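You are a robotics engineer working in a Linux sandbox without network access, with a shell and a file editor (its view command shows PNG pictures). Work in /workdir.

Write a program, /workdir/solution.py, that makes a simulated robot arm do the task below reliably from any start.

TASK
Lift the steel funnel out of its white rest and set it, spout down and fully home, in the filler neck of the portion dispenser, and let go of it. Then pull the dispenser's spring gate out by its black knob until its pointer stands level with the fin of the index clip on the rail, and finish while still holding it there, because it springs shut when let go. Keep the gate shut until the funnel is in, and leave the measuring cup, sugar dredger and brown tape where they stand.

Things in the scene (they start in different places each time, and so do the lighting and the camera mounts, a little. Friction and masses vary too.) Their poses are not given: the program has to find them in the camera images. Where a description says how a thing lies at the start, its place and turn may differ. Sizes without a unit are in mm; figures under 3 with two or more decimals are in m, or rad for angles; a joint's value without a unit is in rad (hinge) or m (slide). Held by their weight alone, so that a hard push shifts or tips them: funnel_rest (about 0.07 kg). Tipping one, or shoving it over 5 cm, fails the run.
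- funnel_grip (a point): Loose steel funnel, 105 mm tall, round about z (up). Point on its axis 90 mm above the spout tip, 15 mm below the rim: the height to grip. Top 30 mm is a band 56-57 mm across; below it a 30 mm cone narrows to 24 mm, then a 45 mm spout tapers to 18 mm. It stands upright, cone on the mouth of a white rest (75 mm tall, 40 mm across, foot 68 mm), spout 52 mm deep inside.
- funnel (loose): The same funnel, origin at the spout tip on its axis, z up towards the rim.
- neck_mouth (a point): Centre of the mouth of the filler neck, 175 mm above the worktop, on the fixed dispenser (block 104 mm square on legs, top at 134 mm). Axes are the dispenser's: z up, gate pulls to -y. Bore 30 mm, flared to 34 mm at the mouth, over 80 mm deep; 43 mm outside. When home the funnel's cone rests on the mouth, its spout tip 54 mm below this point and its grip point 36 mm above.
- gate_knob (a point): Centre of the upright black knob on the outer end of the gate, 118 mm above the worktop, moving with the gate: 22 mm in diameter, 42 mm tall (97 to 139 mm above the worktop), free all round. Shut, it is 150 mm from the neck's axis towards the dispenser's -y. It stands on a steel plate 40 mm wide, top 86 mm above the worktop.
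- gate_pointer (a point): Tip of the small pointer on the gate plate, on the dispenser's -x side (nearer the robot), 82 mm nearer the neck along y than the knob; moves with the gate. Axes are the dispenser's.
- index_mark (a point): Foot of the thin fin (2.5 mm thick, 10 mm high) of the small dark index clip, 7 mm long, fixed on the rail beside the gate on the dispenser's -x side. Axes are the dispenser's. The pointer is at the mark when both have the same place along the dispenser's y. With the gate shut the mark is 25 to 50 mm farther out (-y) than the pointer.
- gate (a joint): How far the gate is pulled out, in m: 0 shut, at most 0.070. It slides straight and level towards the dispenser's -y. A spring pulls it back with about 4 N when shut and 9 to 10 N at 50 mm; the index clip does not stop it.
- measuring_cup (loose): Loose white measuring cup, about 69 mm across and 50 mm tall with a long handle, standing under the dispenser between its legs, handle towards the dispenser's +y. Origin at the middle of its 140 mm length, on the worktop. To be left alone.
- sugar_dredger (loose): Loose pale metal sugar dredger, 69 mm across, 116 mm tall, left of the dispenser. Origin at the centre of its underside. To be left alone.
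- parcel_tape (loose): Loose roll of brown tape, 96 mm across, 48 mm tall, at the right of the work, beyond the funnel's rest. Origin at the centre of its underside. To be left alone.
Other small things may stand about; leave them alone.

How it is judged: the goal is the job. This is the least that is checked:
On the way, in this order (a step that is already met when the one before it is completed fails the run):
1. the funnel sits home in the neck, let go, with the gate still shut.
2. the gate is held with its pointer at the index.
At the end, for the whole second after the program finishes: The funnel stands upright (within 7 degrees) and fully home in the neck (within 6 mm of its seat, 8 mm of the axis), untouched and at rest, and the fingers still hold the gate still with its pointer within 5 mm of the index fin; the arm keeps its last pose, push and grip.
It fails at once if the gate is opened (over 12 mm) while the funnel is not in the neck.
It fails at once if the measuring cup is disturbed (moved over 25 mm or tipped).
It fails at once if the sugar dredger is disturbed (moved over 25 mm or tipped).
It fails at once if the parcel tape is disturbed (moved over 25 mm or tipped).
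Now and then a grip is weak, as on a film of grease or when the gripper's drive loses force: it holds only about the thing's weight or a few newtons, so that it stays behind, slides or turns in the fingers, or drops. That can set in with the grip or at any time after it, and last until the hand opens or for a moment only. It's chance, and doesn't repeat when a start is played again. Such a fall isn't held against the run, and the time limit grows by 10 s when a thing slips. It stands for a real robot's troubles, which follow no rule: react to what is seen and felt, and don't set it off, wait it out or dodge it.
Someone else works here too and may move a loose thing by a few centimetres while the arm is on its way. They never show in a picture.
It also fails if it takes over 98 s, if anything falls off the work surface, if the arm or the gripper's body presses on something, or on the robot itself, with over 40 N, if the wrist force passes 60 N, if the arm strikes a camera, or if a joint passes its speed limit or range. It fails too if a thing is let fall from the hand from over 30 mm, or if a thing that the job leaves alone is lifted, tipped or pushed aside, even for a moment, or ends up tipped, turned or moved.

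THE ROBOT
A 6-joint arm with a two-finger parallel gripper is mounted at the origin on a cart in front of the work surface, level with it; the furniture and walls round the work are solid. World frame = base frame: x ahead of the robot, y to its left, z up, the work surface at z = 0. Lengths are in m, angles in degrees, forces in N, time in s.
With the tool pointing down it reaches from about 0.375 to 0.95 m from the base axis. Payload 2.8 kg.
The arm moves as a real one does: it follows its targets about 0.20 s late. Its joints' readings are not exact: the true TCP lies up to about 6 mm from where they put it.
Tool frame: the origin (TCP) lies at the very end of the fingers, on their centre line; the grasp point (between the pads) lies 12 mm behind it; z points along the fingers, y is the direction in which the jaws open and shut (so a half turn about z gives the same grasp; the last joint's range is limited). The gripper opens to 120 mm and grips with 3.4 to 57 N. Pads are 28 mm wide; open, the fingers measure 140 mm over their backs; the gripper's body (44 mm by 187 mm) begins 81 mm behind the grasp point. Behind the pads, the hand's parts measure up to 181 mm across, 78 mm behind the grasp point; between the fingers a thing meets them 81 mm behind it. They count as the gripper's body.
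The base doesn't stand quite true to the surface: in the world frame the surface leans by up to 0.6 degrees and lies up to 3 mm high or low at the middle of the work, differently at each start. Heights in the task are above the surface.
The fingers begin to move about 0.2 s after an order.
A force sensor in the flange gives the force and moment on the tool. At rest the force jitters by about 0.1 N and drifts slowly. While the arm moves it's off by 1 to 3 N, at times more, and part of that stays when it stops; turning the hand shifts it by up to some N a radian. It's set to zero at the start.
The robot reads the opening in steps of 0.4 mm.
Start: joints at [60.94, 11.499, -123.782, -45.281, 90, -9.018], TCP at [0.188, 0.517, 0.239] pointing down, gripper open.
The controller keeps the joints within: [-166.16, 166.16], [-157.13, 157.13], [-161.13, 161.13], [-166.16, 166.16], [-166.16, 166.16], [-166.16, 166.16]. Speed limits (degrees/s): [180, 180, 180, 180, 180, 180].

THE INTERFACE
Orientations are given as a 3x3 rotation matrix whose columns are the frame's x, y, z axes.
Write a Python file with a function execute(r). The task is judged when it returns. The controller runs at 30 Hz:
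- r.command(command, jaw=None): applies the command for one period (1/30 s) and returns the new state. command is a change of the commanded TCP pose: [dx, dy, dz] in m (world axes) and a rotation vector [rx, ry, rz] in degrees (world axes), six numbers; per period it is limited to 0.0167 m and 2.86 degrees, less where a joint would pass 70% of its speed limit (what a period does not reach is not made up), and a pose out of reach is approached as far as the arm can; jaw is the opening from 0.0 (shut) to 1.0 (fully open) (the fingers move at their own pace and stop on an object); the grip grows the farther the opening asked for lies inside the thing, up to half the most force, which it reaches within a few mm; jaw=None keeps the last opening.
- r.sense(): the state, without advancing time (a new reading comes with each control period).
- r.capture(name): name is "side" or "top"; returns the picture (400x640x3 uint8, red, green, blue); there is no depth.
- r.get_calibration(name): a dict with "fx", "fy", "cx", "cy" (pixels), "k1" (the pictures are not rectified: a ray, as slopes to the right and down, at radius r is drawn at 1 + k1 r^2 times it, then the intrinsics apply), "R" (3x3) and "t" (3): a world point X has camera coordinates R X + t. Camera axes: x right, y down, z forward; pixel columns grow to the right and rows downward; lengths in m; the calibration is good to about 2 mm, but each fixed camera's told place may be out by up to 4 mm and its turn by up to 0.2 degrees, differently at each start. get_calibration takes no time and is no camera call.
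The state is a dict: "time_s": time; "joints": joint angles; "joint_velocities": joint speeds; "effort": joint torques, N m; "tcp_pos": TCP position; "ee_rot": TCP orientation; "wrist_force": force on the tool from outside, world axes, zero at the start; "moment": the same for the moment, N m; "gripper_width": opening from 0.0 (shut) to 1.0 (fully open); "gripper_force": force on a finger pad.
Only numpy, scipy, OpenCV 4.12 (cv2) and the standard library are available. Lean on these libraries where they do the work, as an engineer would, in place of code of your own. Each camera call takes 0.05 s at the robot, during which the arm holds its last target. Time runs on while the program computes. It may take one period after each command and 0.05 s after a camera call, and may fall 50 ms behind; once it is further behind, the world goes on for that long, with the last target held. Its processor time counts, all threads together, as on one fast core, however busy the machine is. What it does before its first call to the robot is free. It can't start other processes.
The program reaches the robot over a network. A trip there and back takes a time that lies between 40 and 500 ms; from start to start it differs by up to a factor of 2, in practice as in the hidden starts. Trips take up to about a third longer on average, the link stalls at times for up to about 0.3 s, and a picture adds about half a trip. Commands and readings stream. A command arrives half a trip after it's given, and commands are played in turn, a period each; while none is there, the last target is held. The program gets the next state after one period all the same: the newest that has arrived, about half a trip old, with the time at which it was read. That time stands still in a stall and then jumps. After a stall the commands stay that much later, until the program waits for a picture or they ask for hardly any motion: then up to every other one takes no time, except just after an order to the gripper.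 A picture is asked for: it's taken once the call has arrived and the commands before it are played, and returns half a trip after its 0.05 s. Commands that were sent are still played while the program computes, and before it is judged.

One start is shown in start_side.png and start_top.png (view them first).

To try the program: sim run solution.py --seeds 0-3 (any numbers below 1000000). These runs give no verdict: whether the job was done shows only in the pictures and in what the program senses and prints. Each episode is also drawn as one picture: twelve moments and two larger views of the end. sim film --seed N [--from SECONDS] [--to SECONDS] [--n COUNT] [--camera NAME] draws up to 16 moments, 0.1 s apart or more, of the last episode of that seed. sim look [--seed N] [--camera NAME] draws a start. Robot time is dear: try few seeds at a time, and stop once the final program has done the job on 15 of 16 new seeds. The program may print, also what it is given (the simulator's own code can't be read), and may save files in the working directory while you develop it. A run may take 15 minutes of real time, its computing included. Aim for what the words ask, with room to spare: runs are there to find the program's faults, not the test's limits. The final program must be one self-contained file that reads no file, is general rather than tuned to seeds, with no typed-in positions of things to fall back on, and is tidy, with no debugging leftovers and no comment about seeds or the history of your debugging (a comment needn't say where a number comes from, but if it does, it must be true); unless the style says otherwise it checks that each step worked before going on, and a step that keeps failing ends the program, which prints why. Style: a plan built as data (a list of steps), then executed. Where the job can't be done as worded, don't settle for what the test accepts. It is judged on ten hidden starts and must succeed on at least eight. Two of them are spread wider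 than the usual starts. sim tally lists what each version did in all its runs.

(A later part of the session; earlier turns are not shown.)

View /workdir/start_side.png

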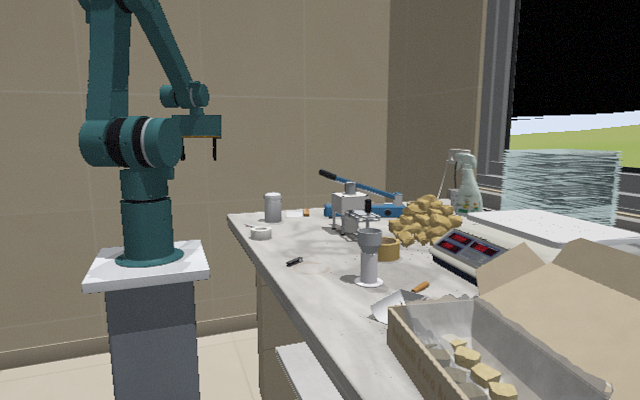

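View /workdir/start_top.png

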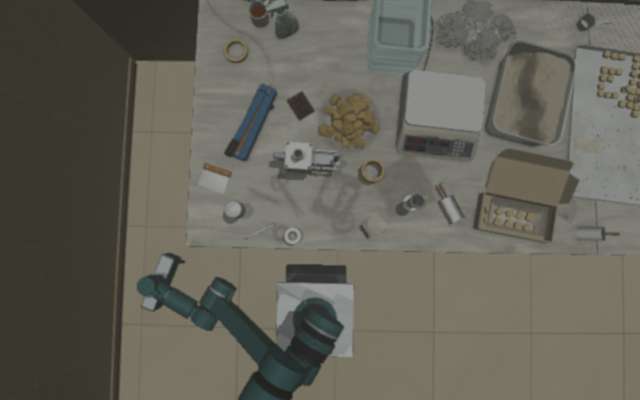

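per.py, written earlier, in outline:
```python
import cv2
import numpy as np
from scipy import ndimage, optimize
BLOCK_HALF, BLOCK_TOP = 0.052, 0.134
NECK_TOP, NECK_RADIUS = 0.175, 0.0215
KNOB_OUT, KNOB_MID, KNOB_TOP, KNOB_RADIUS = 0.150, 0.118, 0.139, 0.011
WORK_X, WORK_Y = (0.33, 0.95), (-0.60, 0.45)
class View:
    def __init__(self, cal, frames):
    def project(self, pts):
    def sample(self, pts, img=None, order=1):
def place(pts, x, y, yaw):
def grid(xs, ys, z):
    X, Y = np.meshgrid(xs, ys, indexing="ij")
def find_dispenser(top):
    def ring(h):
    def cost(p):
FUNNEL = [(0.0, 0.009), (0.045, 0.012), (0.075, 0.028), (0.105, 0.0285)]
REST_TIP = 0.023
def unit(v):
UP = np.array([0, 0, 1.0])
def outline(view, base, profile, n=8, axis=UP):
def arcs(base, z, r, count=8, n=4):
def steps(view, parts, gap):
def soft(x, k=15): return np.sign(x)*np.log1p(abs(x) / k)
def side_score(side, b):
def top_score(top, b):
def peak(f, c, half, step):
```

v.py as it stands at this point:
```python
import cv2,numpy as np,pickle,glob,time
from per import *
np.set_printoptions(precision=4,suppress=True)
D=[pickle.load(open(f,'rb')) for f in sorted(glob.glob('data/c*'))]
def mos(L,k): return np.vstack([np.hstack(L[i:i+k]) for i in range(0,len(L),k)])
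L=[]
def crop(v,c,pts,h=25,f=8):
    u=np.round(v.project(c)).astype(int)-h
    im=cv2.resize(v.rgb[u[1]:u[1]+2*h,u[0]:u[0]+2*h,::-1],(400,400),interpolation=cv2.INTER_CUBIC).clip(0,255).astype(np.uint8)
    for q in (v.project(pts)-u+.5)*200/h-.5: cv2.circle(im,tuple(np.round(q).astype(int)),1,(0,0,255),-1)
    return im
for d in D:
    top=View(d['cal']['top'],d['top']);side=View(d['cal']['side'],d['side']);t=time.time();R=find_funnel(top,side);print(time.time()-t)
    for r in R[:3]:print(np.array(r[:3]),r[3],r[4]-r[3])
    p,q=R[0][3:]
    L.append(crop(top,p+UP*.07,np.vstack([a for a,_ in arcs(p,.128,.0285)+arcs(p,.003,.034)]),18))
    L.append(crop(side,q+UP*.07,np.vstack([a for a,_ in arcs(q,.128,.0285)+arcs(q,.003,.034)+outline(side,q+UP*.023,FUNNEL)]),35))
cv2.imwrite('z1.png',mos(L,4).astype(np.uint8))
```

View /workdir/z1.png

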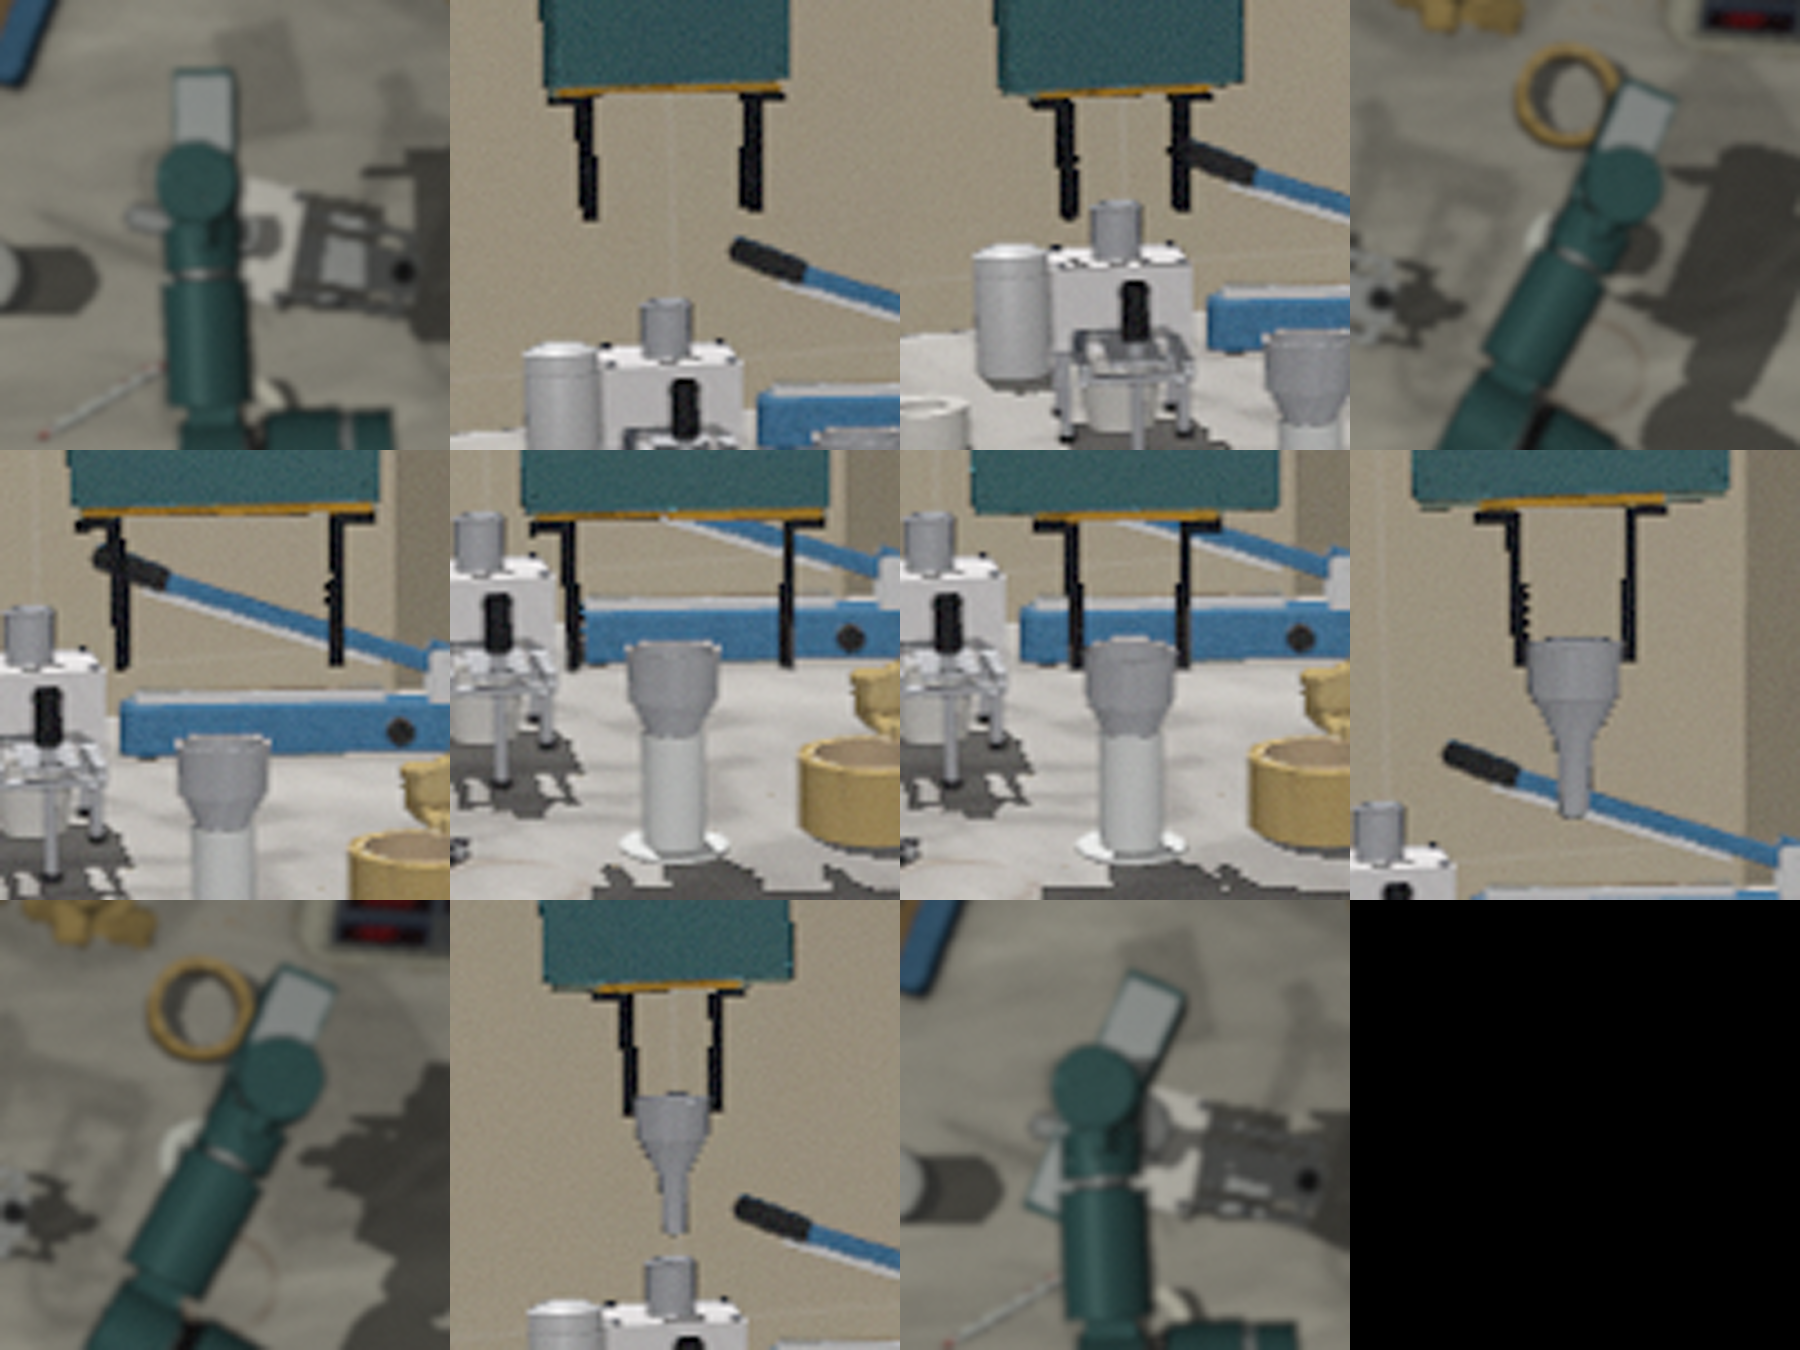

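```bash
cd /workdir; cat > v.py <<'E'
import cv2,numpy as np,pickle,glob,time
from per import *
D=[pickle.load(open(f,'rb')) for f in sorted(glob.glob('data/c*'))]
def mos(L,k): return np.vstack([np.hstack(L[i:i+k]) for i in range(0,len(L),k)])
def dec(g,s,lam):
    fy,fx=np.fft.fftfreq(g.shape[0])[:,None],np.fft.rfftfreq(g.shape[1])
    k=np.arange(-4,5);w=np.exp(-k*k/2/s/s);w/=w.sum()
    h=lambda f:(w*np.cos(2*np.pi*f[...,None]*k)).sum(-1)
    H=h(fy)*h(fx)
    return np.fft.irfft2(np.fft.rfft2(g)*H/(H*H+lam),g.shape)
S=0
for d in D:
    g=np.mean(d['top'],axis=(0,3));S=S+(abs(np.fft.rfft(np.diff(g,axis=1)[:,:512].reshape(-1,32)*np.hanning(32)))**2).mean(0)
print(np.sqrt(S/S[2]).round(3))
L=[]
for d in D:
    top=View(d['cal']['top'],d['top']);p,s=find_dispenser(top)
    g=dec(top.grey,.9,.002)
    u=np.round(top.project(place([0,-.105,.086],*p))).astype(int)
    L.append(cv2.resize(g[u[1]-15:u[1]+15,u[0]-20:u[0]+20],(480,360),interpolation=0))
    L.append(top.sample(place(grid(.06-np.arange(360)/3e3,-.03-np.arange(480)/3e3,.086),*p),g,order=3))
cv2.imwrite('z1.png',(mos(L,4)*1.5).clip(0,255).astype(np.uint8))
m=np.mean(L[1::2],0);print([(60-i//3,int(m[i,150:300].mean())) for i in range(0,360,6)])
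E
python3 v.py
```

View /workdir/z1.png

```text
[0.751 0.885 1.    1.02  0.897 0.702 0.626 0.561 0.427 0.285 0.198 0.155
 0.126 0.113 0.108 0.107 0.106]
[(60, 106), (58, 105), (56, 104), (54, 102), (52, 102), (50, 102), (48, 102), (46, 99), (44, 97), (42, 102), (40, 116), (38, 132), (36, 138), (34, 128), (32, 105), (30, 87), (28, 83), (26, 87), (24, 93), (22, 102), (20, 113), (18, 125), (16, 131), (14, 132), (12, 130), (10, 129), (8, 130), (6, 130), (4, 129), (2, 129), (0, 129), (-2, 129), (-4, 130), (-6, 130), (-8, 130), (-10, 130), (-12, 132), (-14, 136), (-16, 135), (-18, 121), (-20, 100), (-22, 81), (-24, 72), (-26, 73), (-28, 80), (-30, 90), (-32, 104), (-34, 117), (-36, 121), (-38, 111), (-40, 93), (-42, 83), (-44, 85), (-46, 94), (-48, 99), (-50, 99), (-52, 98), (-54, 101), (-56, 106), (-58, 108)]
```

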